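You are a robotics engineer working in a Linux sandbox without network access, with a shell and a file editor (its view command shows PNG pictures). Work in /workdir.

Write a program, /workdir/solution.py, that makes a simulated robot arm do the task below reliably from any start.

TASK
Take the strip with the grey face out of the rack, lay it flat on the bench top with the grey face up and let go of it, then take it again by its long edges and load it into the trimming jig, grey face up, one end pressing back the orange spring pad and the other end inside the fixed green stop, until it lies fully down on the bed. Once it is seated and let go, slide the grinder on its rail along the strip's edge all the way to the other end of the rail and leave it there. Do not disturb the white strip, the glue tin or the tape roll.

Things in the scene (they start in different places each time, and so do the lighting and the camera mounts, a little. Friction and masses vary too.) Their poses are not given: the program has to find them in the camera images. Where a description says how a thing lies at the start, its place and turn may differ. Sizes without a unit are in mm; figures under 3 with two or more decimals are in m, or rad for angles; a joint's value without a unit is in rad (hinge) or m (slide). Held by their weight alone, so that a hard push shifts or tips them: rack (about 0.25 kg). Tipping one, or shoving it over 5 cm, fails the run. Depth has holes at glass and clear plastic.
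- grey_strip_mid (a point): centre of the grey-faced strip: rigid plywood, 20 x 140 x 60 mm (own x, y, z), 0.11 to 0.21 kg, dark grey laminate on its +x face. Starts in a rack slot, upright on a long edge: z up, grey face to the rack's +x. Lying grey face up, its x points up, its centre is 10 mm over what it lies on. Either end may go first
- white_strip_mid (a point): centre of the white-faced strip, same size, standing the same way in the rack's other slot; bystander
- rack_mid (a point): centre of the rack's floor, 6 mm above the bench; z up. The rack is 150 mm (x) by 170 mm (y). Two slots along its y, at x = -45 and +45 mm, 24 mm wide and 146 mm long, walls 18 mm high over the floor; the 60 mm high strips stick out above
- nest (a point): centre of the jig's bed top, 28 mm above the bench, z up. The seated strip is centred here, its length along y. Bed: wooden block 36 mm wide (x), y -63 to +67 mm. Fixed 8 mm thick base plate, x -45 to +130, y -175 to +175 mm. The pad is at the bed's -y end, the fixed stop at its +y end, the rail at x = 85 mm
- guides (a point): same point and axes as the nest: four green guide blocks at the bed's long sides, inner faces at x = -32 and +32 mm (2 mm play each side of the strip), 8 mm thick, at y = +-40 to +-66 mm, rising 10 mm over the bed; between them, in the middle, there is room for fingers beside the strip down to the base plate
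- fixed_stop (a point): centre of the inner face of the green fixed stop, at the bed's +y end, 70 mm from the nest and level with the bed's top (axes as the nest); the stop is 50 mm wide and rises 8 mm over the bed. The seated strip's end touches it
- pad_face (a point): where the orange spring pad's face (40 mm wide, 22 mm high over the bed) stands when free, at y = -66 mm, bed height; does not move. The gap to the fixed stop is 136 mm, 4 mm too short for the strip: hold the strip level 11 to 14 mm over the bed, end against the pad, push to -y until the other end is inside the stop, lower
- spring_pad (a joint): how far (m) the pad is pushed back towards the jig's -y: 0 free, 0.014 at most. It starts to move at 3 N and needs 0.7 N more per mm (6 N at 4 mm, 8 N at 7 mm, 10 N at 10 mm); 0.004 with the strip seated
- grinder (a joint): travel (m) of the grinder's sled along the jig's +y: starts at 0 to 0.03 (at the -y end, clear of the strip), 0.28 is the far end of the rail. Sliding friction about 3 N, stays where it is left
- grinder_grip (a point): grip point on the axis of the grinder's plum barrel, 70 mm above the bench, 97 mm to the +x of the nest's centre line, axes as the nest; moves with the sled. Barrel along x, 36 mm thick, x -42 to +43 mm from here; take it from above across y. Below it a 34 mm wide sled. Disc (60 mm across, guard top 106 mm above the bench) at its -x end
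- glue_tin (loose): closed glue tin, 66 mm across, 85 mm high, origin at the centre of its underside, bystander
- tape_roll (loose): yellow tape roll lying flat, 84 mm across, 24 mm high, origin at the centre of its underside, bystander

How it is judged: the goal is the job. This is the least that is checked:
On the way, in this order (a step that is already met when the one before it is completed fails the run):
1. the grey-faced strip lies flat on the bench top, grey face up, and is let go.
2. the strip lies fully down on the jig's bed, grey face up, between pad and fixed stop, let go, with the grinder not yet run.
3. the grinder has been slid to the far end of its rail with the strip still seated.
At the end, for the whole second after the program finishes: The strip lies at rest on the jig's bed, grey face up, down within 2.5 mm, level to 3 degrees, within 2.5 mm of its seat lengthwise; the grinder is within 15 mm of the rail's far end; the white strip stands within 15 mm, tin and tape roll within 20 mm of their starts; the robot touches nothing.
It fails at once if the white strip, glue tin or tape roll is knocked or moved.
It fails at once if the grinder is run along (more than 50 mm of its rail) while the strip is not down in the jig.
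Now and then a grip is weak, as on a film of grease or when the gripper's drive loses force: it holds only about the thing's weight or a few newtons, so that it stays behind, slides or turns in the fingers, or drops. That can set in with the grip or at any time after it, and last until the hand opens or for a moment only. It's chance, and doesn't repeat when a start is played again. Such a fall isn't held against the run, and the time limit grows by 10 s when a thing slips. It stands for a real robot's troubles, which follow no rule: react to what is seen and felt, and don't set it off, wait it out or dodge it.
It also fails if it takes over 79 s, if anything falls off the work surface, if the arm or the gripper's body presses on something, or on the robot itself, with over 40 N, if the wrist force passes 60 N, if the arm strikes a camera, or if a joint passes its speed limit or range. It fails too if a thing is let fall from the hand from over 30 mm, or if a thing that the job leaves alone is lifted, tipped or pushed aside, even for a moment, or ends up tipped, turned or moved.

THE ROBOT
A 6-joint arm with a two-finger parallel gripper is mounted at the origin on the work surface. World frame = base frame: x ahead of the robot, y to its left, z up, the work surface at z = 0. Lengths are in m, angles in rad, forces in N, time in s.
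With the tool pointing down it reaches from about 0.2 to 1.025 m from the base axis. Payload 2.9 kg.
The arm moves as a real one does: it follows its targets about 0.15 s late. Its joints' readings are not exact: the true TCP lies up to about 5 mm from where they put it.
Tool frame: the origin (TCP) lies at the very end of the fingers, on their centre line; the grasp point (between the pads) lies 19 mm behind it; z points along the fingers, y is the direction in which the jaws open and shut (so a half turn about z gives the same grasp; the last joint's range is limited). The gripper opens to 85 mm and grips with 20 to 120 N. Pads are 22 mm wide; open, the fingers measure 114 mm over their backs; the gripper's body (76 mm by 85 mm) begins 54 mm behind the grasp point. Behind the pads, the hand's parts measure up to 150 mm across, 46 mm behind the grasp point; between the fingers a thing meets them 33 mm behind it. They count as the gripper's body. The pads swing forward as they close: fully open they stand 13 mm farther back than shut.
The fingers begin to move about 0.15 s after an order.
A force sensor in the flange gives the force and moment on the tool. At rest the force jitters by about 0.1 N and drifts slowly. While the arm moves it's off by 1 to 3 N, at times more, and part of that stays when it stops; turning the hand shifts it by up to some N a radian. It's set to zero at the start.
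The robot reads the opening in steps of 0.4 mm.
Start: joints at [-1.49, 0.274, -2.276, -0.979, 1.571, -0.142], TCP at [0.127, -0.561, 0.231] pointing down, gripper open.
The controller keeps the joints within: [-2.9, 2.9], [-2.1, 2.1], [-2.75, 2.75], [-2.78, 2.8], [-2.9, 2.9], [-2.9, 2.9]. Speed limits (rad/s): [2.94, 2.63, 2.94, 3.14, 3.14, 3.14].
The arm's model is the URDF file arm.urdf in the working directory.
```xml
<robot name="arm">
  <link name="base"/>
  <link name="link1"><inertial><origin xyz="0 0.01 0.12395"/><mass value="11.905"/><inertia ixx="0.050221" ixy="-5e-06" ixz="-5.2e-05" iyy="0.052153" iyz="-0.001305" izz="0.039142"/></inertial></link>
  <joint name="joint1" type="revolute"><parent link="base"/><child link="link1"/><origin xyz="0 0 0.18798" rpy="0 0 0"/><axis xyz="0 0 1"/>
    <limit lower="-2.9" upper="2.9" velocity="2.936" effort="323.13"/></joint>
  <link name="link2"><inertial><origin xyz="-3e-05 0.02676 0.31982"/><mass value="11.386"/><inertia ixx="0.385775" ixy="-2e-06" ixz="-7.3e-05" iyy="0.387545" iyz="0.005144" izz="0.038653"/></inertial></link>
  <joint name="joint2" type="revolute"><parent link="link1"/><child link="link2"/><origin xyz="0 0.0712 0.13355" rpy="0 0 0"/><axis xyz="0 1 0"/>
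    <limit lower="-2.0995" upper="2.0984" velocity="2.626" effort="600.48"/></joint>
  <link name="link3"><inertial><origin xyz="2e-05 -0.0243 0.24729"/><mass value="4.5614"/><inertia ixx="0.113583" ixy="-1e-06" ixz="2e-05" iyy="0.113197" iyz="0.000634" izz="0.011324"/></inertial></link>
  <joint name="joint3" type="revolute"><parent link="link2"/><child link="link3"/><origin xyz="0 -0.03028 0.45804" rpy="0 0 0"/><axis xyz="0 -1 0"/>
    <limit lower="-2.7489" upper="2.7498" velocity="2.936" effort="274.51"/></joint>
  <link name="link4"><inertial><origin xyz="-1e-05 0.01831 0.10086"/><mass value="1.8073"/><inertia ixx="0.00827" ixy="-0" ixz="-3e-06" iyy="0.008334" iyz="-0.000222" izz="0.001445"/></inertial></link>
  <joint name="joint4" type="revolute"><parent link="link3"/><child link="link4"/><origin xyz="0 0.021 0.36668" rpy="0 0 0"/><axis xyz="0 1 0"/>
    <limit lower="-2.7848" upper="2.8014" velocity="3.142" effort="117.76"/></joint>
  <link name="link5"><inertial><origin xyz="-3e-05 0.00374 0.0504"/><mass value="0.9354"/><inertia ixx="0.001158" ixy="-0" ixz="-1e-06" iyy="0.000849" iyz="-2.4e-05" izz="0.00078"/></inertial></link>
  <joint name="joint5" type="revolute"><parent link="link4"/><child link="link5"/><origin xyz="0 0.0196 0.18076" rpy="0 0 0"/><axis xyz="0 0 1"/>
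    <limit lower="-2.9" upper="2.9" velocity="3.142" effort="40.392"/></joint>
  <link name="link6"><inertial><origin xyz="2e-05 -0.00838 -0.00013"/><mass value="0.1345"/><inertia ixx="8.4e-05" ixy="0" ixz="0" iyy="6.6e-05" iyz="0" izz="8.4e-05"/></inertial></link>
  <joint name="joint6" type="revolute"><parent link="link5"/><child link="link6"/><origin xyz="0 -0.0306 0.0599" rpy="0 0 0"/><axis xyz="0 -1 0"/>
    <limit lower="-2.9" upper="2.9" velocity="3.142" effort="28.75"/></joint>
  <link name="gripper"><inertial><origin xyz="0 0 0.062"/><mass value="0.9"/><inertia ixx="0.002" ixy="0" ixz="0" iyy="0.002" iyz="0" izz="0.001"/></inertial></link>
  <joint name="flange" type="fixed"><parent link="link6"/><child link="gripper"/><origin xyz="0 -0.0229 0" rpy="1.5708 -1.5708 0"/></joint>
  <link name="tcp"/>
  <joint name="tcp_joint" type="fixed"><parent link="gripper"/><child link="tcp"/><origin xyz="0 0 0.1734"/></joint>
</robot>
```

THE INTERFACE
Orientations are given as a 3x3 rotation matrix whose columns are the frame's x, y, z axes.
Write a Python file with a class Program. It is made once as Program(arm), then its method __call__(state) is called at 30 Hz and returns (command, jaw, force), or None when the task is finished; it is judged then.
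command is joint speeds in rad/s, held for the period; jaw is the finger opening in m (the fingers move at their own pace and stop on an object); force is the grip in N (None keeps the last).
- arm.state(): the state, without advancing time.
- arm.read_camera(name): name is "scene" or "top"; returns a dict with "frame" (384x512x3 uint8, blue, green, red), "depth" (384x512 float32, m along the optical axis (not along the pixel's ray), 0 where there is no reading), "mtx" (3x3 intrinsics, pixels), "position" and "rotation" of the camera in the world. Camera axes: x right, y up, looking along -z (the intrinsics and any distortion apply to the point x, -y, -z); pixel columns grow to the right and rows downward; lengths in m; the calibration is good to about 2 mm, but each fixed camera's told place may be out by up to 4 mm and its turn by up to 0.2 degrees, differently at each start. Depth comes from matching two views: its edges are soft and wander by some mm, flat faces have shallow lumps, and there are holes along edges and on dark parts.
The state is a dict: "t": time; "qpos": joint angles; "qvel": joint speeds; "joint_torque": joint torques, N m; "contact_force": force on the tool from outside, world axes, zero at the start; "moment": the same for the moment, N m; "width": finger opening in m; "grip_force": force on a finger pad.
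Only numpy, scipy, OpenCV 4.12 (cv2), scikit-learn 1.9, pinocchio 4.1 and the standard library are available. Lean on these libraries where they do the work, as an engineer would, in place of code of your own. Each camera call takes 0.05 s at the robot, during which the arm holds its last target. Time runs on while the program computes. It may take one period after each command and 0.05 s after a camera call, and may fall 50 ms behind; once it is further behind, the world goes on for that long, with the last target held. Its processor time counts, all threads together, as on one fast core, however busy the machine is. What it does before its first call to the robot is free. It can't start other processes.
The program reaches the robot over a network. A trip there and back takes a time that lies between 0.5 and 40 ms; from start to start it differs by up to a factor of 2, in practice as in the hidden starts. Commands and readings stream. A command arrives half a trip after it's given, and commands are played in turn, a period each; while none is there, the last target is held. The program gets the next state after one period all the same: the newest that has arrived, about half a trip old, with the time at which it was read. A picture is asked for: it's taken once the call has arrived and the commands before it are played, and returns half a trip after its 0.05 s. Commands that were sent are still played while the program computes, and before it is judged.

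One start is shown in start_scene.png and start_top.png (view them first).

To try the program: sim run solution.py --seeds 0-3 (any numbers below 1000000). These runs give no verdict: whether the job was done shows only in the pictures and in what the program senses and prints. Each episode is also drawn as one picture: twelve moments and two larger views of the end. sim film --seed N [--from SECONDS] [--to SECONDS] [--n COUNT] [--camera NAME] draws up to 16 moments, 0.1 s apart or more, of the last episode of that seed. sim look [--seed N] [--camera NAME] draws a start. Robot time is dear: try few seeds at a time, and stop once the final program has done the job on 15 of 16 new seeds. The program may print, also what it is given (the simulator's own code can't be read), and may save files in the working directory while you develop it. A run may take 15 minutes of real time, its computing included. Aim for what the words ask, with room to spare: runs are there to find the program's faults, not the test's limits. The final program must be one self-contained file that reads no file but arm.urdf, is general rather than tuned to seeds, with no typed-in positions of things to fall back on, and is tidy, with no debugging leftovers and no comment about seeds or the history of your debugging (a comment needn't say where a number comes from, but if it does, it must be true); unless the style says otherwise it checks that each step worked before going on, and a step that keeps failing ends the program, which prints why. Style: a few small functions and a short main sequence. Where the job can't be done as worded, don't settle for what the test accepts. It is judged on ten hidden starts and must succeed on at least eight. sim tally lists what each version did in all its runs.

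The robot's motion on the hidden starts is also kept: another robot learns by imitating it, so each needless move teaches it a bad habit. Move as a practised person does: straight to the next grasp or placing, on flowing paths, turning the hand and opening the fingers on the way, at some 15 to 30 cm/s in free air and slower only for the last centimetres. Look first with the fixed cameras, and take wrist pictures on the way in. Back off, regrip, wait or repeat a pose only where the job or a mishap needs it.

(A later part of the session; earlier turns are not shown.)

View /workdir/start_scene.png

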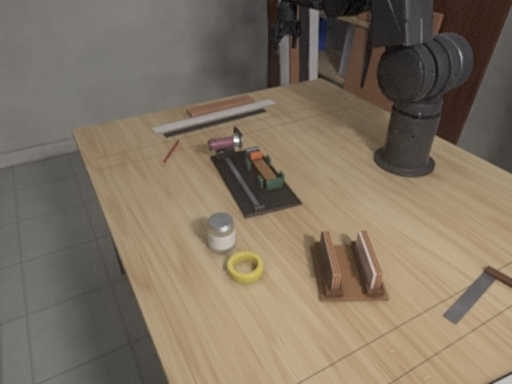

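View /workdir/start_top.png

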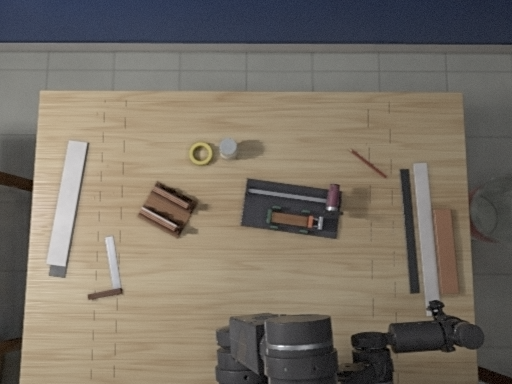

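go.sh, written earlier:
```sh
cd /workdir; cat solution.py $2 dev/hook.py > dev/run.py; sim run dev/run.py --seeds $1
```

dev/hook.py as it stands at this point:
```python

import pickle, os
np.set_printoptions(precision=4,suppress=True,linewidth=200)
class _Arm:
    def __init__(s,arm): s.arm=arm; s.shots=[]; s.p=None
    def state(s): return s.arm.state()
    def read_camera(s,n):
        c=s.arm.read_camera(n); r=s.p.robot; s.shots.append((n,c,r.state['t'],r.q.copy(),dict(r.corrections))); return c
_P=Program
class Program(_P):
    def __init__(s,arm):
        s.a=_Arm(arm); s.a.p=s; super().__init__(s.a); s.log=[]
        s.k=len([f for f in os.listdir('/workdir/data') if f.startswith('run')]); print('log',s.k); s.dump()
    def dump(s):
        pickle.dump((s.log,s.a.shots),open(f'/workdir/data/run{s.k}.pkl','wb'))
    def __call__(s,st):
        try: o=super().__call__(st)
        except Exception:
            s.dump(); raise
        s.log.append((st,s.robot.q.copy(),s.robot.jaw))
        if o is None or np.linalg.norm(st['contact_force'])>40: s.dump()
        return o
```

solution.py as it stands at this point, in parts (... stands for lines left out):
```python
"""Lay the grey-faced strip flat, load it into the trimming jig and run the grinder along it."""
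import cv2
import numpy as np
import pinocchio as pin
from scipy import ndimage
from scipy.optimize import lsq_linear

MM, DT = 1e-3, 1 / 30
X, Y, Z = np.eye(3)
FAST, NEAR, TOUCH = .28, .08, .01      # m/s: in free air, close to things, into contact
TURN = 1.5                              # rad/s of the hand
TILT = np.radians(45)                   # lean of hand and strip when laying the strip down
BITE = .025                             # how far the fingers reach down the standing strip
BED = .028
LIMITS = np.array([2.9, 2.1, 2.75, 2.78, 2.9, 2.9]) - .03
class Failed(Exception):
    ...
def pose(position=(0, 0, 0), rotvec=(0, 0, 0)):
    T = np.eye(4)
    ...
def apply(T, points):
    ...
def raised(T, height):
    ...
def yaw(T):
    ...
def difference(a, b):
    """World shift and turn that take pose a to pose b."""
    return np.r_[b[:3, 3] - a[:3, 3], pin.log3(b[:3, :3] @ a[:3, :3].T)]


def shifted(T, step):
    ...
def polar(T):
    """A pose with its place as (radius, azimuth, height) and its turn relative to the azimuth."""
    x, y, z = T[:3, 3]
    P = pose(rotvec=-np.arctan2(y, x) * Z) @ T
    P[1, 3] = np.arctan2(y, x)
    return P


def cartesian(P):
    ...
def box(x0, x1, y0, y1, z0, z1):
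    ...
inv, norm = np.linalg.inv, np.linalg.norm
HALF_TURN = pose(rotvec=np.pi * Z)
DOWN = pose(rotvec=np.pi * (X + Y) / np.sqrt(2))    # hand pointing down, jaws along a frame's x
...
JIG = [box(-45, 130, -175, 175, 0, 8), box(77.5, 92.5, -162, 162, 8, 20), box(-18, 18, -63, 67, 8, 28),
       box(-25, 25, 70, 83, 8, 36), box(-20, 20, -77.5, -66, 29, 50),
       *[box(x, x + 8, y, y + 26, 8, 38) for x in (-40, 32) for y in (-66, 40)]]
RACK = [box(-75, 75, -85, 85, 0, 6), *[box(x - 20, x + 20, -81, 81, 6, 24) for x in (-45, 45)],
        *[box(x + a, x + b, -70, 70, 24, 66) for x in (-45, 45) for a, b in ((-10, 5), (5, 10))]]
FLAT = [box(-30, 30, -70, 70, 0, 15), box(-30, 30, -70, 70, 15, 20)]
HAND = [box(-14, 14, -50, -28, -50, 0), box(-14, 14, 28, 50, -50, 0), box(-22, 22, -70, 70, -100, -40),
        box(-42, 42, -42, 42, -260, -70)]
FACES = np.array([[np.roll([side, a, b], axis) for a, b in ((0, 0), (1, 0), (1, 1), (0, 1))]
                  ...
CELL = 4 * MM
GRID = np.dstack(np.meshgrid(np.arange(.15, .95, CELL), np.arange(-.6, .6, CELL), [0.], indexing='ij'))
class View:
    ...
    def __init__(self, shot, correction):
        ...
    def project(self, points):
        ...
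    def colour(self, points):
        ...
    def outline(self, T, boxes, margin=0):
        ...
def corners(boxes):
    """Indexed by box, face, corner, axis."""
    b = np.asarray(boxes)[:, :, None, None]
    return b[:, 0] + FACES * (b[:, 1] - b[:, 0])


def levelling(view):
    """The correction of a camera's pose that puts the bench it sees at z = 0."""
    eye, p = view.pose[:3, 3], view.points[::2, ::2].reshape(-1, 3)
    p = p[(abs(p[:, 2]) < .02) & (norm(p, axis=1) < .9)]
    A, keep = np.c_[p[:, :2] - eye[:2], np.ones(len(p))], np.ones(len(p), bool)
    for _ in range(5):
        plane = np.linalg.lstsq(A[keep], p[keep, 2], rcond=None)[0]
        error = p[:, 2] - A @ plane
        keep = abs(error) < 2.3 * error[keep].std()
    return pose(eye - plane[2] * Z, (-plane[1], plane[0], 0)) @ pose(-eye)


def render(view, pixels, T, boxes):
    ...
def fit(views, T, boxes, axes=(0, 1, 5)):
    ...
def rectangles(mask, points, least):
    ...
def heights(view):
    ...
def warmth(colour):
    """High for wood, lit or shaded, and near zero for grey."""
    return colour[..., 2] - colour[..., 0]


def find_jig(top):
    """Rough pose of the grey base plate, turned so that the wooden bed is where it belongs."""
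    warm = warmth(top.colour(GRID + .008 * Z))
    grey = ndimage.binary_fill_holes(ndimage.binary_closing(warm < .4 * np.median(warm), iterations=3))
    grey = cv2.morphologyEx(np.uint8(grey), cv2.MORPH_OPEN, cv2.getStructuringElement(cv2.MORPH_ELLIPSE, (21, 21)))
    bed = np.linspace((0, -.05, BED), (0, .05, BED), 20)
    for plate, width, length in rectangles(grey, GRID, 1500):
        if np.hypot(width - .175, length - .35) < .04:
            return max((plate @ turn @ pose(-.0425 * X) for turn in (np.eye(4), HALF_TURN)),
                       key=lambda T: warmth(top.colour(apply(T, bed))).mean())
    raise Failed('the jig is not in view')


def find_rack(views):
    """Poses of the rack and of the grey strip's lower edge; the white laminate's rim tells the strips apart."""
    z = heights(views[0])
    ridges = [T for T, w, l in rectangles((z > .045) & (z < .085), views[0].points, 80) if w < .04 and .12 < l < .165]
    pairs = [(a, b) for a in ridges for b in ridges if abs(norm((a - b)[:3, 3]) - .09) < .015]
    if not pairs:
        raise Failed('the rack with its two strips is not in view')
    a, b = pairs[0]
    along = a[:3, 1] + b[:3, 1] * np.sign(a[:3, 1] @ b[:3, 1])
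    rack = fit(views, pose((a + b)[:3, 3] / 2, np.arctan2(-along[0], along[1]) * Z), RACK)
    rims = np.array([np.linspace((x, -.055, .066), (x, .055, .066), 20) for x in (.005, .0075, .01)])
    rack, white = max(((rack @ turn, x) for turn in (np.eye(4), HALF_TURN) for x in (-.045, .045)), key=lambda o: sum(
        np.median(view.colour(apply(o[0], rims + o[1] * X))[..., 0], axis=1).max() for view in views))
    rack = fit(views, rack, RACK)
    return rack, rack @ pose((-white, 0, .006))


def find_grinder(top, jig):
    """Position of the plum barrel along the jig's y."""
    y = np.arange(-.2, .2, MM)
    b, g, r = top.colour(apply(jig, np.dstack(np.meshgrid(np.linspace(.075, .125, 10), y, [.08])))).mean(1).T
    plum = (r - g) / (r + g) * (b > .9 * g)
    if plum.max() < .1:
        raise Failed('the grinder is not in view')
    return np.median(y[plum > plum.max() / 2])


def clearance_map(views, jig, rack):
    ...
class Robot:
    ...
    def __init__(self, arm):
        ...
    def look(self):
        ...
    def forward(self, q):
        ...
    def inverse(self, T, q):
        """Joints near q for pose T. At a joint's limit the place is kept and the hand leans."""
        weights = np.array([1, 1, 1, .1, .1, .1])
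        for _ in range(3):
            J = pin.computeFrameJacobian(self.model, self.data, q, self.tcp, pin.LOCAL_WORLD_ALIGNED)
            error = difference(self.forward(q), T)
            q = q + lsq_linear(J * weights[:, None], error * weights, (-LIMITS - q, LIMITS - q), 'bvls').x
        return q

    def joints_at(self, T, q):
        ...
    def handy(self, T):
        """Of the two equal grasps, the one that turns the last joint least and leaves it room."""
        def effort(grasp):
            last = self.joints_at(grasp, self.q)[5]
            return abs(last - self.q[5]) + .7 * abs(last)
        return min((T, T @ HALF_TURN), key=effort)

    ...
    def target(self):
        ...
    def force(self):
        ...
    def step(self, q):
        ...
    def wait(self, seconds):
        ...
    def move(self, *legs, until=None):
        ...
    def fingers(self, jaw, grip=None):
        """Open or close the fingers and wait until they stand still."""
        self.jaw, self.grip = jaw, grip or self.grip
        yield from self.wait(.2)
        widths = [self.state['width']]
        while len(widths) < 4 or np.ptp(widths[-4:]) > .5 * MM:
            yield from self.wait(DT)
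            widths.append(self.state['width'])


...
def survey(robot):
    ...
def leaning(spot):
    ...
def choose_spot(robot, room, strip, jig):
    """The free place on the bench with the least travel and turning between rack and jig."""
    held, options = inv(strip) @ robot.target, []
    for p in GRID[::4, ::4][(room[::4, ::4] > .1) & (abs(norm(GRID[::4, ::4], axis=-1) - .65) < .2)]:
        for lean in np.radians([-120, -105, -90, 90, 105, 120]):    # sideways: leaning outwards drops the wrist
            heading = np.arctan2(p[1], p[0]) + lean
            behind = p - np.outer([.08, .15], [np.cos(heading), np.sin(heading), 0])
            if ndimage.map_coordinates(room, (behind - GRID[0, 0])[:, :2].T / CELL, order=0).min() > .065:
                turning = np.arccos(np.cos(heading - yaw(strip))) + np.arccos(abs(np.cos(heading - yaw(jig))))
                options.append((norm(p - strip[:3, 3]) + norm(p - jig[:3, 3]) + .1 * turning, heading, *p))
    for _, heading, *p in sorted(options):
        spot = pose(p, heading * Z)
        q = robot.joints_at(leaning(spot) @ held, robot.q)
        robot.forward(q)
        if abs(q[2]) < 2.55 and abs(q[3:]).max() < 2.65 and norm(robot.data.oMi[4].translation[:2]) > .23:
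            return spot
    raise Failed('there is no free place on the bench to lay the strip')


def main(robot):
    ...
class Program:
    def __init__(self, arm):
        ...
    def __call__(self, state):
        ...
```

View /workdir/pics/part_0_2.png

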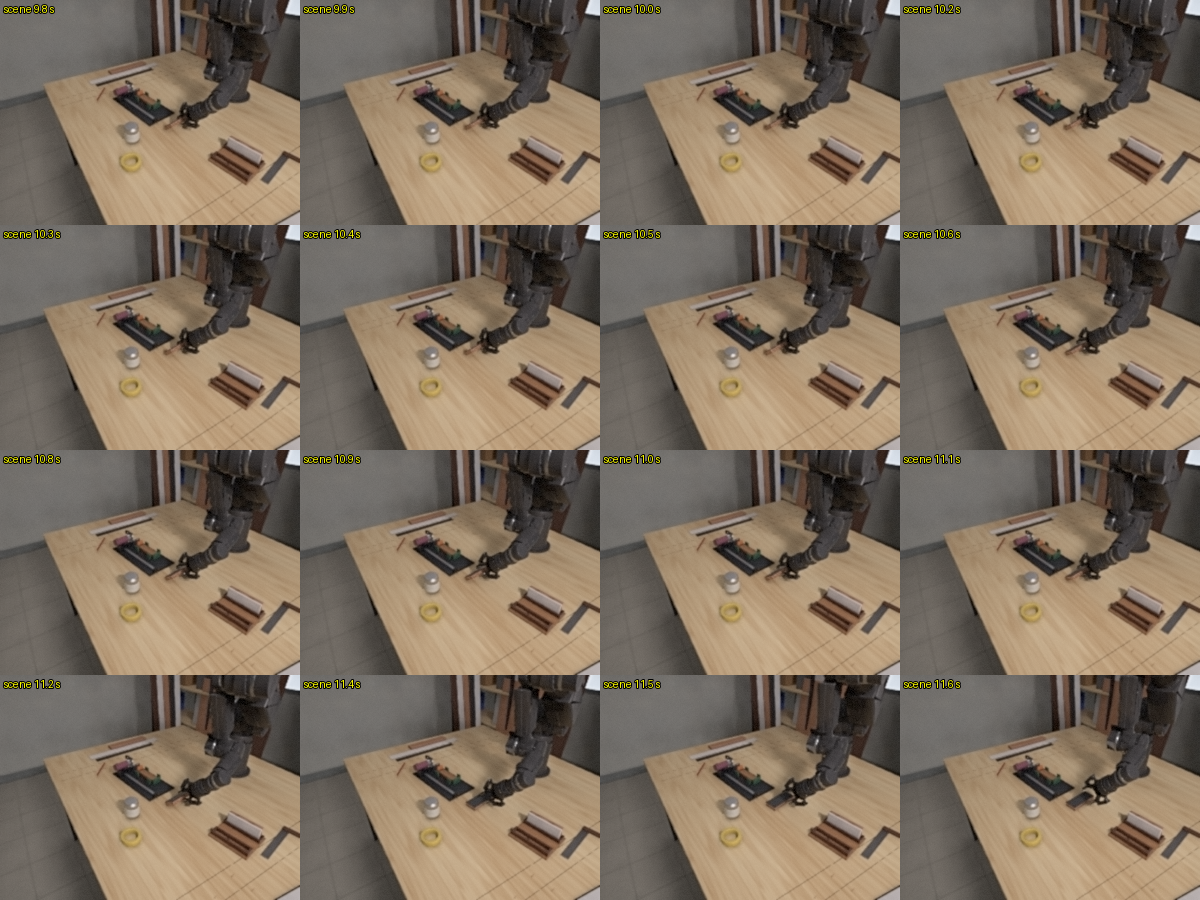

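```bash
cd /workdir; cat > solution.py <<'E'
"""Lay the grey-faced strip flat, load it into the trimming jig and run the grinder along it.

Poses are 4x4 matrices. A strip's pose has its origin in the middle of the bare face, y along
its length and z out through the grey face.
"""
import cv2
import numpy as np
import pinocchio as pin
from numpy.linalg import inv, norm
from scipy import ndimage
from scipy.optimize import least_squares, lsq_linear

MM, DT = 1e-3, 1 / 30
X, Y, Z = np.eye(3)
FAST, NEAR, WARY, TOUCH = .28, .08, .022, .01   # m/s: free air, near things, contact possible, contact expected
TURN = 1.8                                      # rad/s of the hand
GRIP = 60                                       # N
LIMITS = np.array([2.9, 2.1, 2.75, 2.78, 2.9, 2.9]) - .03
TILT = np.radians(45)                           # lean of hand and strip when the strip meets the bench
BED = .028                                      # height of the jig's bed
TRIES = 4


class Failed(Exception):
    """The job cannot go on."""


class Mishap(Exception):
    """The strip is not where it should be; it has to be found and taken again."""


# ---------------------------------------------------------------- geometry

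def pose(position=(0, 0, 0), rotvec=(0, 0, 0)):
    T = np.eye(4)
    T[:3, :3], T[:3, 3] = pin.exp3(np.asarray(rotvec, float)), position
    return T


def apply(T, points):
    return np.asarray(points) @ T[:3, :3].T + T[:3, 3]


def raised(T, height):
    return pose(height * Z) @ T


def yaw(T):
    return np.arctan2(T[1, 0], T[0, 0])


def difference(a, b):
    """World shift and turn that take pose a to pose b."""
    return np.r_[b[:3, 3] - a[:3, 3], pin.log3(b[:3, :3] @ a[:3, :3].T)]


def shifted(T, step):
    return pose(T[:3, 3] + step[:3], step[3:]) @ pose(-T[:3, 3]) @ T


def polar(T):
    """A pose with its place as (radius, azimuth, height) and its turn relative to the azimuth."""
    azimuth = np.arctan2(T[1, 3], T[0, 3])
    return pose(azimuth * Y, -azimuth * Z) @ T


def cartesian(P):
    return inv(pose(P[1, 3] * Y, -P[1, 3] * Z)) @ P


def box(x0, x1, y0, y1, z0, z1):
    return np.array([[x0, y0, z0], [x1, y1, z1]]) * MM


def corners(boxes):
    """Indexed by box, face, corner, axis."""
    b = np.asarray(boxes)[:, :, None, None]
    return b[:, 0] + FACES * (b[:, 1] - b[:, 0])


FACES = np.array([[np.roll([side, a, b], axis) for a, b in ((0, 0), (1, 0), (1, 1), (0, 1))]
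                  for axis in range(3) for side in (0, 1)])
HALF_TURN = pose(rotvec=np.pi * Z)
DOWN = pose(rotvec=np.pi * (X + Y) / np.sqrt(2))    # the hand pointing down a frame's z, jaws along its x
STANDING = pose((-.01, 0, .03), np.pi / 2 * Y)      # a standing strip, from the middle of its lower edge
CELL = 4 * MM
GRID = np.dstack(np.meshgrid(np.arange(.15, .95, CELL), np.arange(-.6, .6, CELL), [0.], indexing='ij'))

# Shapes as boxes. The jig's and the rack's origins are at bench level.
FENCE = [box(-25, 25, 70, 83, 8, 36), *[box(x, x + 8, y, y + 26, 8, 38) for x in (32, -40) for y in (-66, 40)]]
JIG = [box(-45, 130, -175, 175, 0, 8), box(77.5, 92.5, -162, 162, 8, 20), box(-18, 18, -63, 67, 8, 28),
       box(-20, 20, -77.5, -66, 29, 50), *FENCE]
RACK = [box(-75, 75, -85, 85, 0, 6), *[box(x - 20, x + 20, -81, 81, 6, 24) for x in (-45, 45)],
        *[box(x + a, x + b, -70, 70, 24, 66) for x in (-45, 45) for a, b in ((-10, 5), (5, 10))]]
STRIP = [box(-30, 30, -70, 70, 0, 15), box(-30, 30, -70, 70, 15, 20)]
HAND = [box(-14, 14, -50, -28, -50, 0), box(-14, 14, 28, 50, -50, 0), box(-22, 22, -70, 70, -100, -40),
        box(-42, 42, -42, 42, -260, -70)]


# ---------------------------------------------------------------- seeing

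class View:
    """One picture with the world point of each pixel, the pixels to ignore and what lay behind at the start."""

    def __init__(self, shot, correction=np.eye(4)):
        self.image, self.K, depth = shot['frame'].astype('f'), np.asarray(shot['mtx']), shot['depth']
        told = pose(shot['position'])
        told[:3, :3] = np.asarray(shot['rotation']) * [1, -1, -1]
        self.correction, self.pose = correction, correction @ told
        v, u = np.indices(depth.shape)
        rays = np.dstack([u, v, np.ones_like(u)]) @ inv(self.K).T
        self.points = apply(self.pose, rays * np.where(depth > 0, depth, np.nan)[..., None])
        self.heights = cv2.medianBlur(np.nan_to_num(self.points[..., 2]).astype('f'), 5)
        self.hidden, self.backdrop = np.zeros(depth.shape, bool), self.image[..., :0]

    def project(self, points):
        p = apply(inv(self.pose), points) @ self.K.T
        return p[..., :2] / p[..., 2:]

    def sample(self, picture, points):
        u, v = np.moveaxis(self.project(points), -1, 0)
        return ndimage.map_coordinates(picture, [v, u], order=1)

    def colour(self, points):
        """Blue, green and red at world points."""
        return np.array([self.sample(self.image[..., c], points) for c in range(3)])

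    def warmth(self, points):
        """High for wood, lit or shaded, and near zero for grey."""
        return self.sample(self.image[..., 2] - self.image[..., 0], points)

    def outline(self, T, boxes, margin=0):
        mask = np.zeros(self.hidden.shape, np.uint8)
        for uv in self.project(apply(T, corners(boxes))):
            cv2.fillConvexPoly(mask, cv2.convexHull(np.round(uv).astype(np.int32).reshape(-1, 2)), 1)
        return cv2.dilate(mask, np.ones((2 * margin + 1,) * 2)) > 0


def levelling(view):
    """The correction of a camera's pose that puts the bench it sees at z = 0."""
    eye, p = view.pose[:3, 3], view.points[::2, ::2].reshape(-1, 3)
    p = p[(abs(p[:, 2]) < .02) & (norm(p, axis=1) < .9)]
    A, keep = np.c_[p[:, :2] - eye[:2], np.ones(len(p))], np.ones(len(p), bool)
    for _ in range(5):
        plane = np.linalg.lstsq(A[keep], p[keep, 2], rcond=None)[0]
        error = p[:, 2] - A @ plane
        keep = abs(error) < 2.3 * error[keep].std()
    return pose(eye - plane[2] * Z, (-plane[1], plane[0], 0)) @ pose(-eye)


def render(view, pixels, T, boxes):
    """The share of each pixel covered by each box's three near faces, then the background's terms."""
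    b, eye = np.asarray(boxes), apply(inv(T), view.pose[:3, 3])
    uv = view.project(apply(T, corners(b)[np.arange(len(b))[:, None], 2 * np.arange(3) + (eye > b.mean(1))]))
    side = np.roll(uv, -1, 2) - uv
    inward = side[..., ::-1] * [1, -1] / (norm(side, axis=-1, keepdims=True) + 1e-9)
    inward *= np.sign((inward * (uv.mean(2, keepdims=True) - uv)).sum(-1, keepdims=True))
    lines = np.concatenate([inward, -(inward * uv).sum(-1, keepdims=True)], -1).astype('f')
    edge = np.tanh(1.15 * lines.reshape(-1, 3) @ pixels).reshape(len(b), 3, 2, 2, -1)
    cover = np.maximum(edge.mean(2), 0).prod(2) * ((eye < b[:, 0]) | (eye > b[:, 1]))[..., None]
    free = np.ones(pixels.shape[1], 'f')
    for i in np.lexsort((norm(b.mean(1) - eye, axis=1), -apply(T, b[:, 0])[:, 2].round(3))):
        cover[i] *= free
        free = np.maximum(free - cover[i].sum(0), 0)
    u, v = pixels[:2].astype(int)
    return np.vstack([*cover, free, free * view.backdrop[v, u].T / 128])


def fit(views, T, boxes, axes=(0, 1, 5)):
    """Refine a pose along some of its own six axes by matching evenly coloured faces to the pictures."""
    units = np.diag([1, 1, 1, 12, 12, 12])[list(axes)] * .2 * MM
    patches = []
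    for view in views:
        v, u = np.nonzero(view.outline(T, boxes, 3) & ~view.hidden)
        if len(u):
            patches.append((view, np.float32([u, v, np.ones_like(u)]), view.image[v, u], np.ones(len(u), 'f')))
    for _ in range(14):
        H, g = np.eye(len(units)), np.zeros(len(units))
        for view, pixels, seen, trust in patches:
            A = render(view, pixels, T, boxes)
            paint = inv(A * trust @ A.T + .01 * np.eye(len(A), dtype='f')) @ (A * trust)
            colours = paint @ seen
            error = seen - A.T @ colours
            J = np.array([(render(view, pixels, T @ pose(d[:3], d[3:]), boxes) - A).T @ colours for d in units])
            J = (J - A.T @ (paint @ J)).reshape(len(units), -1)
            trust[:] = 1 / (1 + (error ** 2).mean(1) / 15 ** 2)
            weighted = J * np.repeat(trust, 3)
            H, g = H + weighted @ J.T, g + weighted @ error.ravel()
        step = 1.2 * np.linalg.solve(H, g)
        T = T @ pose(*np.split(step @ units, 2))
        if abs(step).max() < .2:
            break
    return T


def rectangles(mask, points, least):
    """Pose (y along the long side), width, length and points of each large enough patch of a mask."""
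    labels = ndimage.label(mask)[0]
    for i in np.nonzero(np.bincount(labels.ravel())[1:] >= least)[0] + 1:
        p = points[(labels == i) & np.isfinite(points[..., 0])]
        centre, (a, b), angle = cv2.minAreaRect(np.float32(p[:, :2]))
        yield pose([*centre, 0], np.radians(angle + 90 * (a > b)) * Z), min(a, b), max(a, b), p


def find_jig(top):
    """Rough pose of the grey base plate, turned so that the wooden bed is where it belongs."""
    warmth = top.warmth(GRID + .008 * Z)
    grey = ndimage.binary_fill_holes(ndimage.binary_closing(warmth < .4 * np.median(warmth), iterations=3))
    grey = cv2.morphologyEx(np.uint8(grey), cv2.MORPH_OPEN, cv2.getStructuringElement(cv2.MORPH_ELLIPSE, (21, 21)))
    bed = np.linspace((0, -.05, BED), (0, .05, BED), 20)
    for plate, width, length, _ in rectangles(grey, GRID, 1500):
        if np.hypot(width - .175, length - .35) < .04:
            return max((plate @ turn @ pose(-.0425 * X) for turn in (np.eye(4), HALF_TURN)),
                       key=lambda T: top.warmth(apply(T, bed)).mean())
    raise Failed('the jig is not in view')


def find_rack(top, scene):
    """Poses of the rack and the grey strip. The white laminate's rim tells which strip is which and how they face."""
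    ridges = [T for T, width, length, _ in rectangles(abs(top.heights - .065) < .02, top.points, 80)
              if width < .04 and .115 < length < .17]
    pairs = [(a, b) for a in ridges for b in ridges if abs(norm((a - b)[:3, 3]) - .09) < .015]
    if not pairs:
        raise Failed('the rack with its two strips is not in view')
    a, b = pairs[0]
    along = a[:3, 1] + b[:3, 1] * np.sign(a[:3, 1] @ b[:3, 1])
    rack = fit([top, scene], pose((a + b)[:3, 3] / 2, np.arctan2(-along[0], along[1]) * Z), RACK)
    rims = np.array([np.linspace((x, -.055, .066), (x, .055, .066), 20) for x in (.005, .0075, .01)])

    def whiteness(option):
        rim = apply(option[0], rims + option[1] * X)
        return sum(np.median(view.colour(rim)[0], axis=1).max() for view in (top, scene))
    rack, slot = max(((rack @ turn, x) for turn in (np.eye(4), HALF_TURN) for x in (-.045, .045)), key=whiteness)
    rack = fit([top, scene], rack, RACK)
    return rack, rack @ pose((-slot, 0, .006)) @ STANDING


def find_grinder(view, jig):
    """Place of the plum barrel along the jig's y."""
    y = np.arange(-.2, .2, MM)
    b, g, r = view.colour(apply(jig, np.dstack(np.meshgrid(np.linspace(.085, .125, 9), y, [.07])))).mean(2)
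    plum = (r + b - 2 * g) / (r + b + 2 * g)
    if plum.max() < .04:
        raise Failed('the grinder is not in view')
    return np.median(y[plum > plum.max() / 2])


def stands(strip):
    return abs(strip[2, 2]) < .5


def on_bench(strip):
    return strip[2, 2] > .99 and strip[2, 3] < 4 * MM


def height_error(view, strip):
    """How much higher than expected the depth picture shows the top of the strip."""
    centre, along = apply(strip, .01 * Z), strip[:3, 1]
    line = centre + (.03 if stands(strip) else .01) * Z + np.outer(np.linspace(-.055, .055, 23), along)
    errors = (view.sample(view.heights, line) - line[:, 2])[~view.sample(view.hidden, line)]
    return np.median(errors) if len(errors) else np.inf


def box_from_depth(rough, points):
    """Pose of the strip's centre that suits the points best, started from lying flat and from standing."""
    def distances(step, start):
        d = abs(apply(inv(shifted(start, step)), points)) - [.03, .07, .01]
        return norm(np.maximum(d, 0), axis=1) + np.minimum(d.max(1), 0)
    top = np.percentile(points[:, 2], 80)
    starts = [raised(rough, top - .01), raised(rough, top - .03) @ pose(rotvec=np.pi / 2 * Y)]
    results = [least_squares(distances, np.zeros(6), args=(start,), loss='soft_l1', f_scale=2 * MM,
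                             x_scale=[1, 1, 1, 20, 20, 20], max_nfev=25) for start in starts]
    start, best = min(zip(starts, results), key=lambda pair: pair[1].cost)
    return shifted(start, best.x)


class Bench:
    """The scene as found at the start, and later looks at it."""

    def __init__(self, robot):
        shots = {name: robot.arm.read_camera(name) for name in ('top', 'scene')}
        top, scene = views = [View(shot, levelling(View(shot))) for shot in shots.values()]
        jigs = [fit([top], find_jig(top), JIG)]
        jigs.append(fit([scene], jigs[0], JIG))
        self.robot, self.jig = robot, shifted(jigs[0], difference(*jigs) / 2)
        self.start = {name: View(shots[name], pose((self.jig - jig)[:3, 3]) @ view.correction)
                      for name, view, jig in zip(shots, views, jigs)}       # both cameras now agree on the jig
        self.rack, self.strip = find_rack(*self.start.values())
        self.grinder = find_grinder(self.start['top'], self.jig)
        self.wood = np.median(scene.warmth(GRID))
        self.things = np.vstack([view.points[(abs(view.heights - .074) < .056) & np.isfinite(view.points[..., 0])]
                                 for view in self.start.values()])
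        self.room = self.clearances()

    def clearances(self):
        """Distance from each point of GRID to the nearest thing; tall things are given a wider berth."""
        colour = self.start['top'].colour(GRID)
        hue = colour / (colour.sum(0) + 1)
        taken = ndimage.binary_opening(norm(hue - np.median(hue, (1, 2), keepdims=True), axis=0) > .055)
        edges = [low + (np.arange(n + 1) - .5) * CELL for n, low in zip(taken.shape, GRID[0, 0])]
        x, y, z = self.things.T
        taken |= np.histogram2d(x, y, edges)[0] > 0
        taken |= ndimage.distance_transform_edt(np.histogram2d(x[z > .05], y[z > .05], edges)[0] == 0) * CELL < .025
        for T, (low, high) in ((self.jig, JIG[0]), (self.rack, RACK[0])):
            p = apply(inv(T), GRID)
            taken |= ((p > low) & (p < high))[..., :2].all(-1)
        return ndimage.distance_transform_edt(np.pad(~taken[1:-1, 1:-1], 1)) * CELL

    def safe_height(self, a, b):
        """Height at which the strip clears everything on the way from pose a to pose b."""
        path = [cartesian(P)[:2, 3] for P in np.linspace(polar(a), polar(b), 12)]
        beside = np.min([norm(self.things[:, :2] - p, axis=1) for p in path], axis=0) < .1
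        return self.things[beside, 2].max(initial=.03) + .025

    def look(self, name='scene'):
        view = View(self.robot.arm.read_camera(name), self.start[name].correction)
        view.hidden, view.backdrop = view.outline(self.robot.hand, HAND, 1), self.start[name].image
        return view

    def shows_grey(self, view, strip, face=.02):
        line = apply(strip, np.linspace((0, -.05, face), (0, .05, face), 21))
        return np.median(view.warmth(line)) < .4 * self.wood

    def confirm(self):
        """Whether the strip is about where it was last known to be; a lying strip's pose is refined."""
        view, strip = self.look(), self.strip
        if not stands(strip):
            strip = fit([view], fit([view], strip, STRIP), STRIP)
        print('  confirm', difference(self.strip, strip) * [1e3, 1e3, 1e3, 57, 57, 57], height_error(view, strip))  #D
        if abs(height_error(view, strip)) > (.012 if stands(strip) else .006):
            return False
        self.strip = strip
        return stands(strip) or self.shows_grey(view, strip)

    def search(self):
        """Find a strip that has gone astray as the largest thing that was not there at the start."""
        top, scene = views = self.look('top'), self.look()
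        arm = ndimage.binary_dilation(scene.heights > .13, iterations=5) | scene.hidden
        new = (scene.heights - self.start['scene'].heights > .009) & (norm(scene.points, axis=-1) < 1) & ~arm
        found = list(rectangles(ndimage.binary_opening(new & (scene.heights > .01), iterations=2), scene.points, 120))
        if not found:
            raise Failed('the strip is nowhere to be seen')
        rough, _, _, points = max(found, key=lambda patch: len(patch[3]))
        centre = box_from_depth(rough, points)
        if apply(inv(centre), scene.pose[:3, 3])[2] < 0:
            centre = centre @ pose(rotvec=np.pi * Y)
        if not self.shows_grey(scene, centre, .01):
            centre = centre @ pose(rotvec=np.pi * Y)
        top.hidden |= ndimage.binary_dilation(top.heights > .13, iterations=3)
        strip = fit(views, fit(views, centre @ pose(-.01 * Z), STRIP, range(6)), STRIP, range(6))
        print('  search', len(points), difference(centre @ pose(-.01 * Z), strip) * [1e3, 1e3, 1e3, 57, 57, 57], strip[:3, 3], strip[:3, 2], apply(inv(self.jig), strip[:3, 3]))  #D
        if strip[2, 2] < -.5 or abs(strip[2, 1]) > .5:
            raise Failed('the strip has fallen grey face down or on end')
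        self.strip = fit(views, pose(strip[:3, 3] * [1, 1, 0], yaw(strip) * Z), STRIP) if on_bench(strip) else strip

    def seated(self):
        """Whether the strip is seen in its seat. One that rides on a guide or the stop appears out of place."""
        view, seat = self.look(), raised(self.jig, BED)
        view.hidden |= view.outline(self.jig, FENCE[:3])
        offset = (inv(seat) @ fit([view], seat, STRIP, (0, 1)))[:3, 3]
        print('  seated', offset * 1e3, height_error(view, seat), difference(pose(), inv(seat) @ fit([view], seat, STRIP, (0, 1, 3))) * [1e3, 1e3, 1e3, 57, 57, 57])  #D
        return abs(offset).max() < 4.5 * MM and abs(height_error(view, seat)) < .006 and self.shows_grey(view, seat)


# ---------------------------------------------------------------- moving

class Robot:
    """The arm. Motions are generators that yield joint speeds."""

    def __init__(self, arm):
        self.arm, self.model = arm, pin.buildModelFromUrdf('arm.urdf')
        self.data, self.tcp = self.model.createData(), self.model.getFrameId('tcp')
        self.state = arm.state()
        self.q, self.jaw = np.array(self.state['qpos']), .085

    @property
    def hand(self):
        return self.forward(np.array(self.state['qpos']))

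    @property
    def target(self):
        return self.forward(self.q)

    def forward(self, q):
        pin.framesForwardKinematics(self.model, self.data, q)
        return self.data.oMf[self.tcp].homogeneous.copy()

    def inverse(self, T, q):
        """Joints near q for pose T. At a joint's limit the place is kept and the hand leans."""
        weights = np.array([1, 1, 1, .1, .1, .1])
        for _ in range(3):
            J = pin.computeFrameJacobian(self.model, self.data, q, self.tcp, pin.LOCAL_WORLD_ALIGNED)
            error = difference(self.forward(q), T)
            q = q + lsq_linear(J * weights[:, None], error * weights, (-LIMITS - q, LIMITS - q), 'bvls').x
        return q

    def joints_at(self, T):
        """The joints after a move to pose T."""
        start, q = polar(self.target), self.q
        for share in np.linspace(0, 1, 9)[1:]:
            q = self.inverse(cartesian(shifted(start, share * difference(start, polar(T)))), q)
        return q

    def handy(self, T):
        """Of the two equal grasps, the one that turns the last joint least and leaves it room."""
        def effort(grasp):
            last = self.joints_at(grasp)[5]
            return abs(last - self.q[5]) + .7 * abs(last)
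        return min((T, T @ HALF_TURN), key=effort)

    def feeler(self):
        """A function that gives force and moment on the hand beyond what they are now."""
        def wrench():
            return np.r_[self.state['contact_force'], self.state['moment']]
        zero = wrench()
        return lambda: wrench() - zero

    def holds(self, thickness):
        return abs(self.state['width'] - thickness) < .007

    def step(self, T):
        speeds = (self.inverse(T, self.q) - self.q) / DT
        speeds /= max(1, (abs(speeds) / self.model.velocityLimit).max() / .8)
        self.q = self.q + speeds * DT
        return speeds

    def wait(self, seconds):
        for _ in range(round(seconds / DT)):
            yield np.zeros(6)

    def move(self, *legs, holding=None):
        """Flow through legs of (pose, speed[, jaw]) on arcs about the base, minding a held thickness."""
        poses = [polar(self.target)] + [polar(leg[0]) for leg in legs]
        steps = [difference(a, b) for a, b in zip(poses, poses[1:])]
        spans = [max(norm(d[:3] * [1, P[0, 3] + d[0] / 2, 1]) / leg[1], norm(d[3:]) / TURN, DT)
                 for P, d, leg in zip(poses, steps, legs)]
        starts = np.cumsum([0] + spans)
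        easing = np.hanning(7 + round(30 * max(leg[1] for leg in legs)))[1:-1]
        ticks = np.arange(int(starts[-1] / DT) + 2) * DT
        shares = [np.convolve(np.diff(np.clip((ticks - t) / span, 0, 1)), easing / easing.sum()).cumsum()
                  for t, span in zip(starts, spans)]
        for progress in np.transpose(shares):
            if holding and not self.holds(holding):
                raise Mishap('the strip slipped out of the fingers')
            P = poses[0]
            for share, d, leg in zip(progress, steps, legs):
                P = shifted(P, share * d)
                if share > .15 and len(leg) > 2:
                    self.jaw = leg[2]
            yield self.step(cartesian(P))

    def creep(self, goal, way, speed, until, halt=True):
        """Go along a unit direction to the goal, or return True as soon as until() holds.

        The joints stick, so the hand is steered onto the line by its measured place.
        """
        while not (felt := until()):
            gap = (goal - self.hand)[:3, 3]
            if gap @ way < .08 * speed or (goal - self.target)[:3, 3] @ way < -.015:
                break
            yield self.step(pose((speed * way + 2.5 * (gap - (gap @ way) * way)) * DT) @ self.target)
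        if halt or felt:
            yield self.step(pose(((self.hand - self.target)[:3, 3] @ way + .06 * speed) * way) @ self.target)
        return felt

    def fingers(self, jaw):
        """Open or close the fingers and wait until they stand still."""
        self.jaw = jaw
        yield from self.wait(.2)
        widths = [self.state['width']]
        while len(widths) < 3 or (np.ptp(widths[-3:]) > .5 * MM and len(widths) < 45):
            yield from self.wait(DT)
            widths.append(self.state['width'])


# ---------------------------------------------------------------- the job

def leaning(spot):
    """Pose of the strip with a long edge on the bench, ready to lie down on the spot."""
    return spot @ pose(.03 * X, (np.pi / 2 - TILT) * Y) @ pose(-.03 * X)


def choose_spot(robot, bench, held):
    """Pose on the free bench with the least travel and turning on the way to the jig.

    The hand leans sideways or a little inwards there: leaning outwards would bring the wrist down on the bench.
    """
    places = GRID[::4, ::4][abs(norm(GRID[::4, ::4], axis=-1) - .64) < .185][:, None]
    headings = np.arctan2(places[..., 1], places[..., 0]) + np.radians([-120, -105, -90, 90, 105, 120])
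    ahead = np.dstack([np.cos(headings), np.sin(headings), 0 * headings])
    spare = np.inf
    for x, y, need in ((0, 0, .08), (0, .045, .06), (0, -.045, .06), (-.08, 0, .06), (-.14, 0, .06)):
        cells = (places + x * ahead + y * np.cross(Z, ahead) - GRID[0, 0])[..., :2] / CELL
        spare = np.minimum(spare, ndimage.map_coordinates(bench.room, np.moveaxis(cells, -1, 0), order=1) - need)
    facing = np.cross(bench.strip[:3, 1], Z)
    turning = np.arccos(np.clip(ahead @ facing, -1, 1)) + np.arccos(abs(np.cos(headings - yaw(bench.jig))))
    travel = norm(places - bench.strip[:3, 3], axis=-1) + norm(places - bench.jig[:3, 3], axis=-1)
    cost = travel + .1 * turning - 3 * np.minimum(spare, .025)
    for i, j in np.argwhere(spare > 0)[np.argsort(cost[spare > 0])][:200]:
        spot = pose(places[i, 0], headings[i, j] * Z)
        if (abs(robot.joints_at(leaning(spot) @ held)) < LIMITS - .15).all():
            return spot
    raise Failed('there is no free place on the bench to lay the strip')


def take_standing(robot, bench):
    """Take the standing strip by its faces. Returns the hand's pose relative to the strip."""
    strip = bench.strip
    grasp = robot.handy(strip @ inv(STANDING) @ pose(.035 * Z) @ DOWN)
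    yield from robot.move((raised(grasp, .085), FAST, .045), (raised(grasp, .03), FAST), (grasp, NEAR))
    feel = robot.feeler()  #D
    yield from robot.fingers(0)
    print('  closed', robot.state['t'], robot.state['width'], feel())  #D
    if not robot.holds(.02):
        raise Mishap('the fingers missed the standing strip')
    return inv(strip) @ grasp


def take_lying(robot, bench):
    """Take the lying strip by its long edges. Returns the hand's pose relative to the strip."""
    strip = bench.strip
    grasp = robot.handy(strip @ pose(.002 * Z) @ DOWN)
    above = [(raised(grasp, .05), FAST, .085)] if norm((grasp - robot.target)[:2, 3]) > .015 else []
    if on_bench(strip):
        yield from robot.move(*above, (raised(grasp, .03), FAST, .085), (grasp, NEAR))
    else:
        yield from robot.move(*above, (grasp @ pose(-.022 * Z), NEAR, .08))
        yield from robot.wait(.2)
        feel = robot.feeler()
        if (yield from robot.creep(grasp, grasp[:3, 2], WARY, lambda: feel()[2] > 6)):
            raise Mishap('a finger met something beside the strip')
    yield from robot.fingers(0)
    print('  closed', robot.state['t'], robot.state['width'], difference(grasp, robot.hand) * 1e3)  #D
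    if not robot.holds(.058):
        raise Mishap('the fingers missed the lying strip')
    return inv(strip) @ shifted(grasp, difference(grasp, robot.hand) * [1, 1, 1, 0, 0, 0])


def carry(robot, bench, goal, thickness):
    """Lift the strip clear of everything on the way and bring the hand down to the goal."""
    start, height = robot.target, bench.safe_height(robot.target, goal)
    below = .035 if stands(bench.strip) else 0
    lift, drop = (max(height + below - T[2, 3], .03) for T in (start, goal))
    yield from robot.move((raised(start, .02), 1.5 * NEAR), (raised(start, lift), FAST), (raised(goal, drop), FAST),
                          (raised(goal, .02), FAST), (goal, NEAR), holding=thickness)


def set_down(robot, lowest):
    """Lower the held strip until it touches."""
    feel = robot.feeler()
    for goal, speed in ((raised(lowest, .016), WARY), (lowest, TOUCH)):
        if (yield from robot.creep(goal, -Z, speed, lambda: feel()[2] > 3, halt=goal is lowest)):
            return True
    return False


def lay_flat(robot, bench):
    """Lean the strip on a long edge, then draw the lower finger away so that it sinks onto its back."""
    held = yield from take_standing(robot, bench)
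    spot = choose_spot(robot, bench, held)
    lean = leaning(spot) @ held
    print('  spot', spot[:2, 3], np.degrees(yaw(spot)))  #D
    yield from carry(robot, bench, raised(lean, .017), .02)
    yield from robot.wait(.15)
    touched = yield from set_down(robot, raised(lean, -.009))
    print('  touch', robot.state['t'], difference(lean, robot.hand)[:3] * 1e3)  #D
    if not touched or not robot.holds(.02):
        raise Mishap('the strip did not meet the bench')
    bench.strip = spot
    yield from robot.fingers(.032)
    free = pose(-.035 * spot[:3, 0]) @ robot.target
    yield from robot.move((free, NEAR), (pose(.035 * Z - .015 * spot[:3, 0]) @ free, FAST),
                          (raised(robot.handy(spot @ DOWN), .065), FAST, .085))
    if not bench.confirm():
        raise Mishap('the strip is not lying grey face up where it was laid')


def put_on_bench(robot, bench):
    """Move a strip that fell grey face up on something else to the bench top."""
    held = yield from take_lying(robot, bench)
    spot = choose_spot(robot, bench, inv(STANDING) @ pose(.035 * Z) @ DOWN)
    hand = robot.handy(spot @ held)
    yield from carry(robot, bench, raised(hand, .017), .058)
    yield from robot.wait(.15)
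    yield from set_down(robot, raised(hand, -.009))
    bench.strip = spot
    yield from robot.fingers(.085)
    yield from robot.move((raised(hand, .065), FAST))
    if not bench.confirm():
        raise Mishap('the strip is not lying grey face up where it was put')


def aim(robot, bench, held):
    """Bring the strip over the bed and see where it really is. Returns the hand's pose for a seated strip."""
    bed, ahead = raised(bench.jig, BED), pose(.012 * bench.jig[:3, 1] + .03 * Z)
    if (robot.handy(bed @ held) - bed @ held)[:3, 1].any():
        held = HALF_TURN @ held
    yield from carry(robot, bench, ahead @ bed @ held, .058)
    yield from robot.wait(.3)
    view = bench.look()
    believed = pose((robot.hand - robot.target)[:3, 3]) @ ahead @ bed
    seen = fit([view], fit([view], believed, STRIP, (0, 1)), STRIP, (0, 1))
    error = (seen - believed)[:3, 3]
    print('  aim', robot.state['t'], error * 1e3, height_error(view, seen) * 1e3)  #D
    if norm(error) > .015 or abs(height_error(view, seen)) > .005 or not robot.holds(.058):
        raise Mishap('the strip has shifted in the fingers')
    return pose(-error) @ bed @ held


def load(robot, bench):
    """Press the pad back with one end, lower the strip between the guides and let go."""
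    held = yield from take_lying(robot, bench)
    seat = yield from aim(robot, bench, held)
    axes, feel = bench.jig[:3, :3], robot.feeler()

    def place(x, y, z):
        return pose(axes @ [x, y, z]) @ seat

    def offset():
        return (robot.hand - seat)[:3, 3] @ axes

    yield from robot.move((place(0, .008, .021), NEAR), holding=.058)
    if (yield from robot.creep(place(0, .008, .0135), -Z, WARY, lambda: feel()[2] > 5)):
        raise Mishap('the strip met the jig too early')
    feel = robot.feeler()
    pressed = yield from robot.creep(place(0, -.008, .013), -axes[:, 1], TOUCH, lambda: feel()[:3] @ axes[:, 1] > 7.5)
    x, y = 0, offset()[1] - .5 * MM
    print('  pressed', robot.state['t'], offset() * 1e3, feel())  #D
    if not pressed or y > .002:
        raise Mishap('the spring pad did not give as it should')
    for _ in range(3):
        touched = yield from robot.creep(place(x, y, -.004), -Z, TOUCH, lambda: feel()[2] > 9)
        force, moment = feel().reshape(2, 3) @ axes
        print('  lowered', robot.state['t'], offset() * 1e3, force, moment)  #D
        if not touched or offset()[2] < .004:
            break
        x += 2.2 * MM * np.sign(moment[1] + .175 * force[0])    # away from the guide that bears the strip
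        yield from robot.move((place(x, y, .013), WARY), holding=.058)
    if not touched or offset()[2] > .004:
        raise Mishap('the strip did not go down onto the bed')
    yield from PROBE(robot, place, offset, axes, x, y)  #D
    bench.strip = raised(bench.jig, BED)
    yield from robot.fingers(.075)


def reach_grinder(robot, bench):
    """Put the open fingers either side of the barrel, and check the strip's seat from there."""
    grip = robot.handy(bench.jig @ pose((.102, bench.grinder, .054), np.pi / 2 * Z) @ DOWN)
    yield from robot.move((raised(robot.target, .025), 1.5 * NEAR), (raised(robot.target, .125 - robot.target[2, 3]), FAST),
                          (raised(grip, .07), FAST, .06), (raised(grip, .035), FAST), (grip, NEAR))
    if not bench.seated():
        raise Mishap('the strip is not in its seat')


def run_grinder(robot, bench):
    """Slide the grinder to the rail's end. The fingers just enclose the barrel: a tight grip would fight the rail."""
    along, grip = bench.jig[:3, 1], robot.target

    def place(y):
        return pose((y - bench.grinder) * along) @ grip

    yield from robot.fingers(.038)
    yield from robot.move(*[(place(y), .18) for y in np.linspace(bench.grinder, .115, 9)[1:]], (place(.134), NEAR))
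    feel = robot.feeler()
    yield from robot.creep(place(.16), along, TOUCH, lambda: feel()[:3] @ along < -7)
    print('  end', robot.state['t'], apply(inv(bench.jig), robot.hand[:3, 3]) * 1e3, feel())  #D
    yield from robot.fingers(.048)
    yield from robot.move((raised(robot.target, .03), 1.5 * NEAR), (raised(robot.target, .085), FAST))
    yield from robot.wait(.2)
    bench.grinder = find_grinder(bench.look(), bench.jig)
    print('  grinder', bench.grinder)  #D
    return bench.grinder > .135


def recover(robot, bench):
    """Put down whatever is held, get the hand out of the way and find the strip."""
    yield from robot.wait(.3)
    if robot.jaw == 0 and robot.state['width'] > .012:
        feel = robot.feeler()
        yield from robot.creep(raised(robot.hand, .005 - robot.hand[2, 3]), -Z, WARY, lambda: feel()[2] > 3)
        yield from robot.fingers(robot.state['width'] + .014)
    back = robot.target @ pose(-.03 * Z)
    clear = pose(back[:3, 3] * [1, 1, 0] + max(back[2, 3], .125) * Z, yaw(back) * Z) @ pose(rotvec=np.pi * X)
    yield from robot.move(*[(back, NEAR)] * bool(robot.target[2, 3] < .09), (clear, FAST))
    if not ((stands(bench.strip) or on_bench(bench.strip)) and bench.confirm()):
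        yield from robot.move((pose(.08 * Z, -.7 * Z) @ clear, FAST))
        yield from robot.wait(.2)
        bench.search()


def main(robot):
    bench, laid = Bench(robot), False
    for _ in range(TRIES):
        try:
            if stands(bench.strip):
                yield from lay_flat(robot, bench)
            elif not laid and not on_bench(bench.strip):
                yield from put_on_bench(robot, bench)
            laid = True
            yield from load(robot, bench)
            yield from reach_grinder(robot, bench)
            break
        except Mishap as mishap:
            print(f"{robot.state['t']:.1f} s: {mishap}")
            yield from recover(robot, bench)
    else:
        raise Failed(f'the strip is not seated after {TRIES} tries')
    if not (yield from run_grinder(robot, bench)):
        yield from reach_grinder(robot, bench)
        if not (yield from run_grinder(robot, bench)):
            raise Failed('the grinder does not reach the end of its rail')
    print('Done.')


class Program:
    def __init__(self, arm):
        self.robot = Robot(arm)
        self.job = main(self.robot)

    def __call__(self, state):
        self.robot.state = state
        try:
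            speeds = next(self.job, None)
        except (Failed, Mishap) as reason:
            print('Stopped:', reason)
            return None
        return None if speeds is None else (speeds, self.robot.jaw, GRIP)
E
cp solution.py dev/src.py
cat > dev/probe.py <<'E'

def PROBE(robot, place, offset, axes, x, y):
    yield from robot.move((place(x,y,.004),WARY)); yield from robot.wait(.3)
    r=[]
    for s in (1,-1):
        feel=robot.feeler()
        yield from robot.creep(place(x+s*.006,y,.004),s*axes[:,0],.004,lambda: s*(feel()[:3]@axes[:,0])<-5)
        r.append(offset()[0]*1e3)
        yield from robot.move((place(x,y,.004),WARY)); yield from robot.wait(.3)
    print('  WALLS',np.array(r),'centre',np.mean(r))
    feel=robot.feeler()
    yield from robot.creep(place(x,y,-.004),-Z,TOUCH,lambda: feel()[2]>9)
E
cat > dev/noprobe.py <<'E'

def PROBE(*a):
    yield from ()
E
sed -i 's/cat solution.py/cat dev\/src.py/; s/dict(r.corrections)/None/' dev/go.sh dev/hook.py; sed -i 's/^E$//' dev/go.sh; bash dev/go.sh 2 dev/probe.py
```

```text
seed 2: stopped at 36.79 s: the force at the wrist passed 60 N (36.79 s, 0.27 s of it while the program computed)
  peaks (forces smoothed over 0.04 s; joint_speed as a share of its limit): {'wrist_N': 62.46, 'joint_speed': 0.77}
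  printed:
    log 3
      closed 6.075 0.019007999999999997 [-0.7601 -1.0271 -1.0798 -0.07    0.1669  0.022 ]
      spot [0.486 0.104] -107.9213462894871
      touch 9.7417 [-1.4474 -0.8272  1.367 ]
      confirm [ 2.5167 -1.2142  0.      0.     -0.     -0.9769] 0.0001349779963493343
      closed 12.9 0.058212 [ 1.058   0.0636  1.4612  0.2103 -4.1309  0.5151]
      aim 15.3 [11.7306 13.4506  0.    ] -5.632257172015986
    15.3 s: the strip has shifted in the fingers
      confirm [10.0631  8.4783  0.      0.      0.     38.062 ] -0.020927960500121117
      search 566 [ 0.9385  3.6406  3.9808 -2.5511  1.2868 -0.0383] [ 0.4799 -0.1725  0.0346] [-0.0835 -0.0915  0.9923] [0.0046 0.0178 0.0346]
      closed 23.8667 0.059003999999999994 [ 1.2306  0.0797 -0.8735  0.0389 -0.1064 -0.8954]
      aim 25.2 [15.0759  3.2211  0.    ] -2.611554088337603
    25.2 s: the strip has shifted in the fingers
      search 589 [ 4.0584  1.2555  1.7933 -0.6149 -2.2752  1.5981] [ 0.4814 -0.1793  0.0343] [-0.0761 -0.09    0.993 ] [0.0052 0.0109 0.0343]
      closed 33.9417 0.059003999999999994 [ 0.9689 -0.0712 -0.9286 -0.078   0.3247 -3.6323]
      aim 35.275 [13.1202  3.0429  0.    ] -1.2247822952085041
    36.2 s: the strip met the jig too early
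seed 2 drawn, picture: /workdir/pics/film_16_2.png
1 run
```

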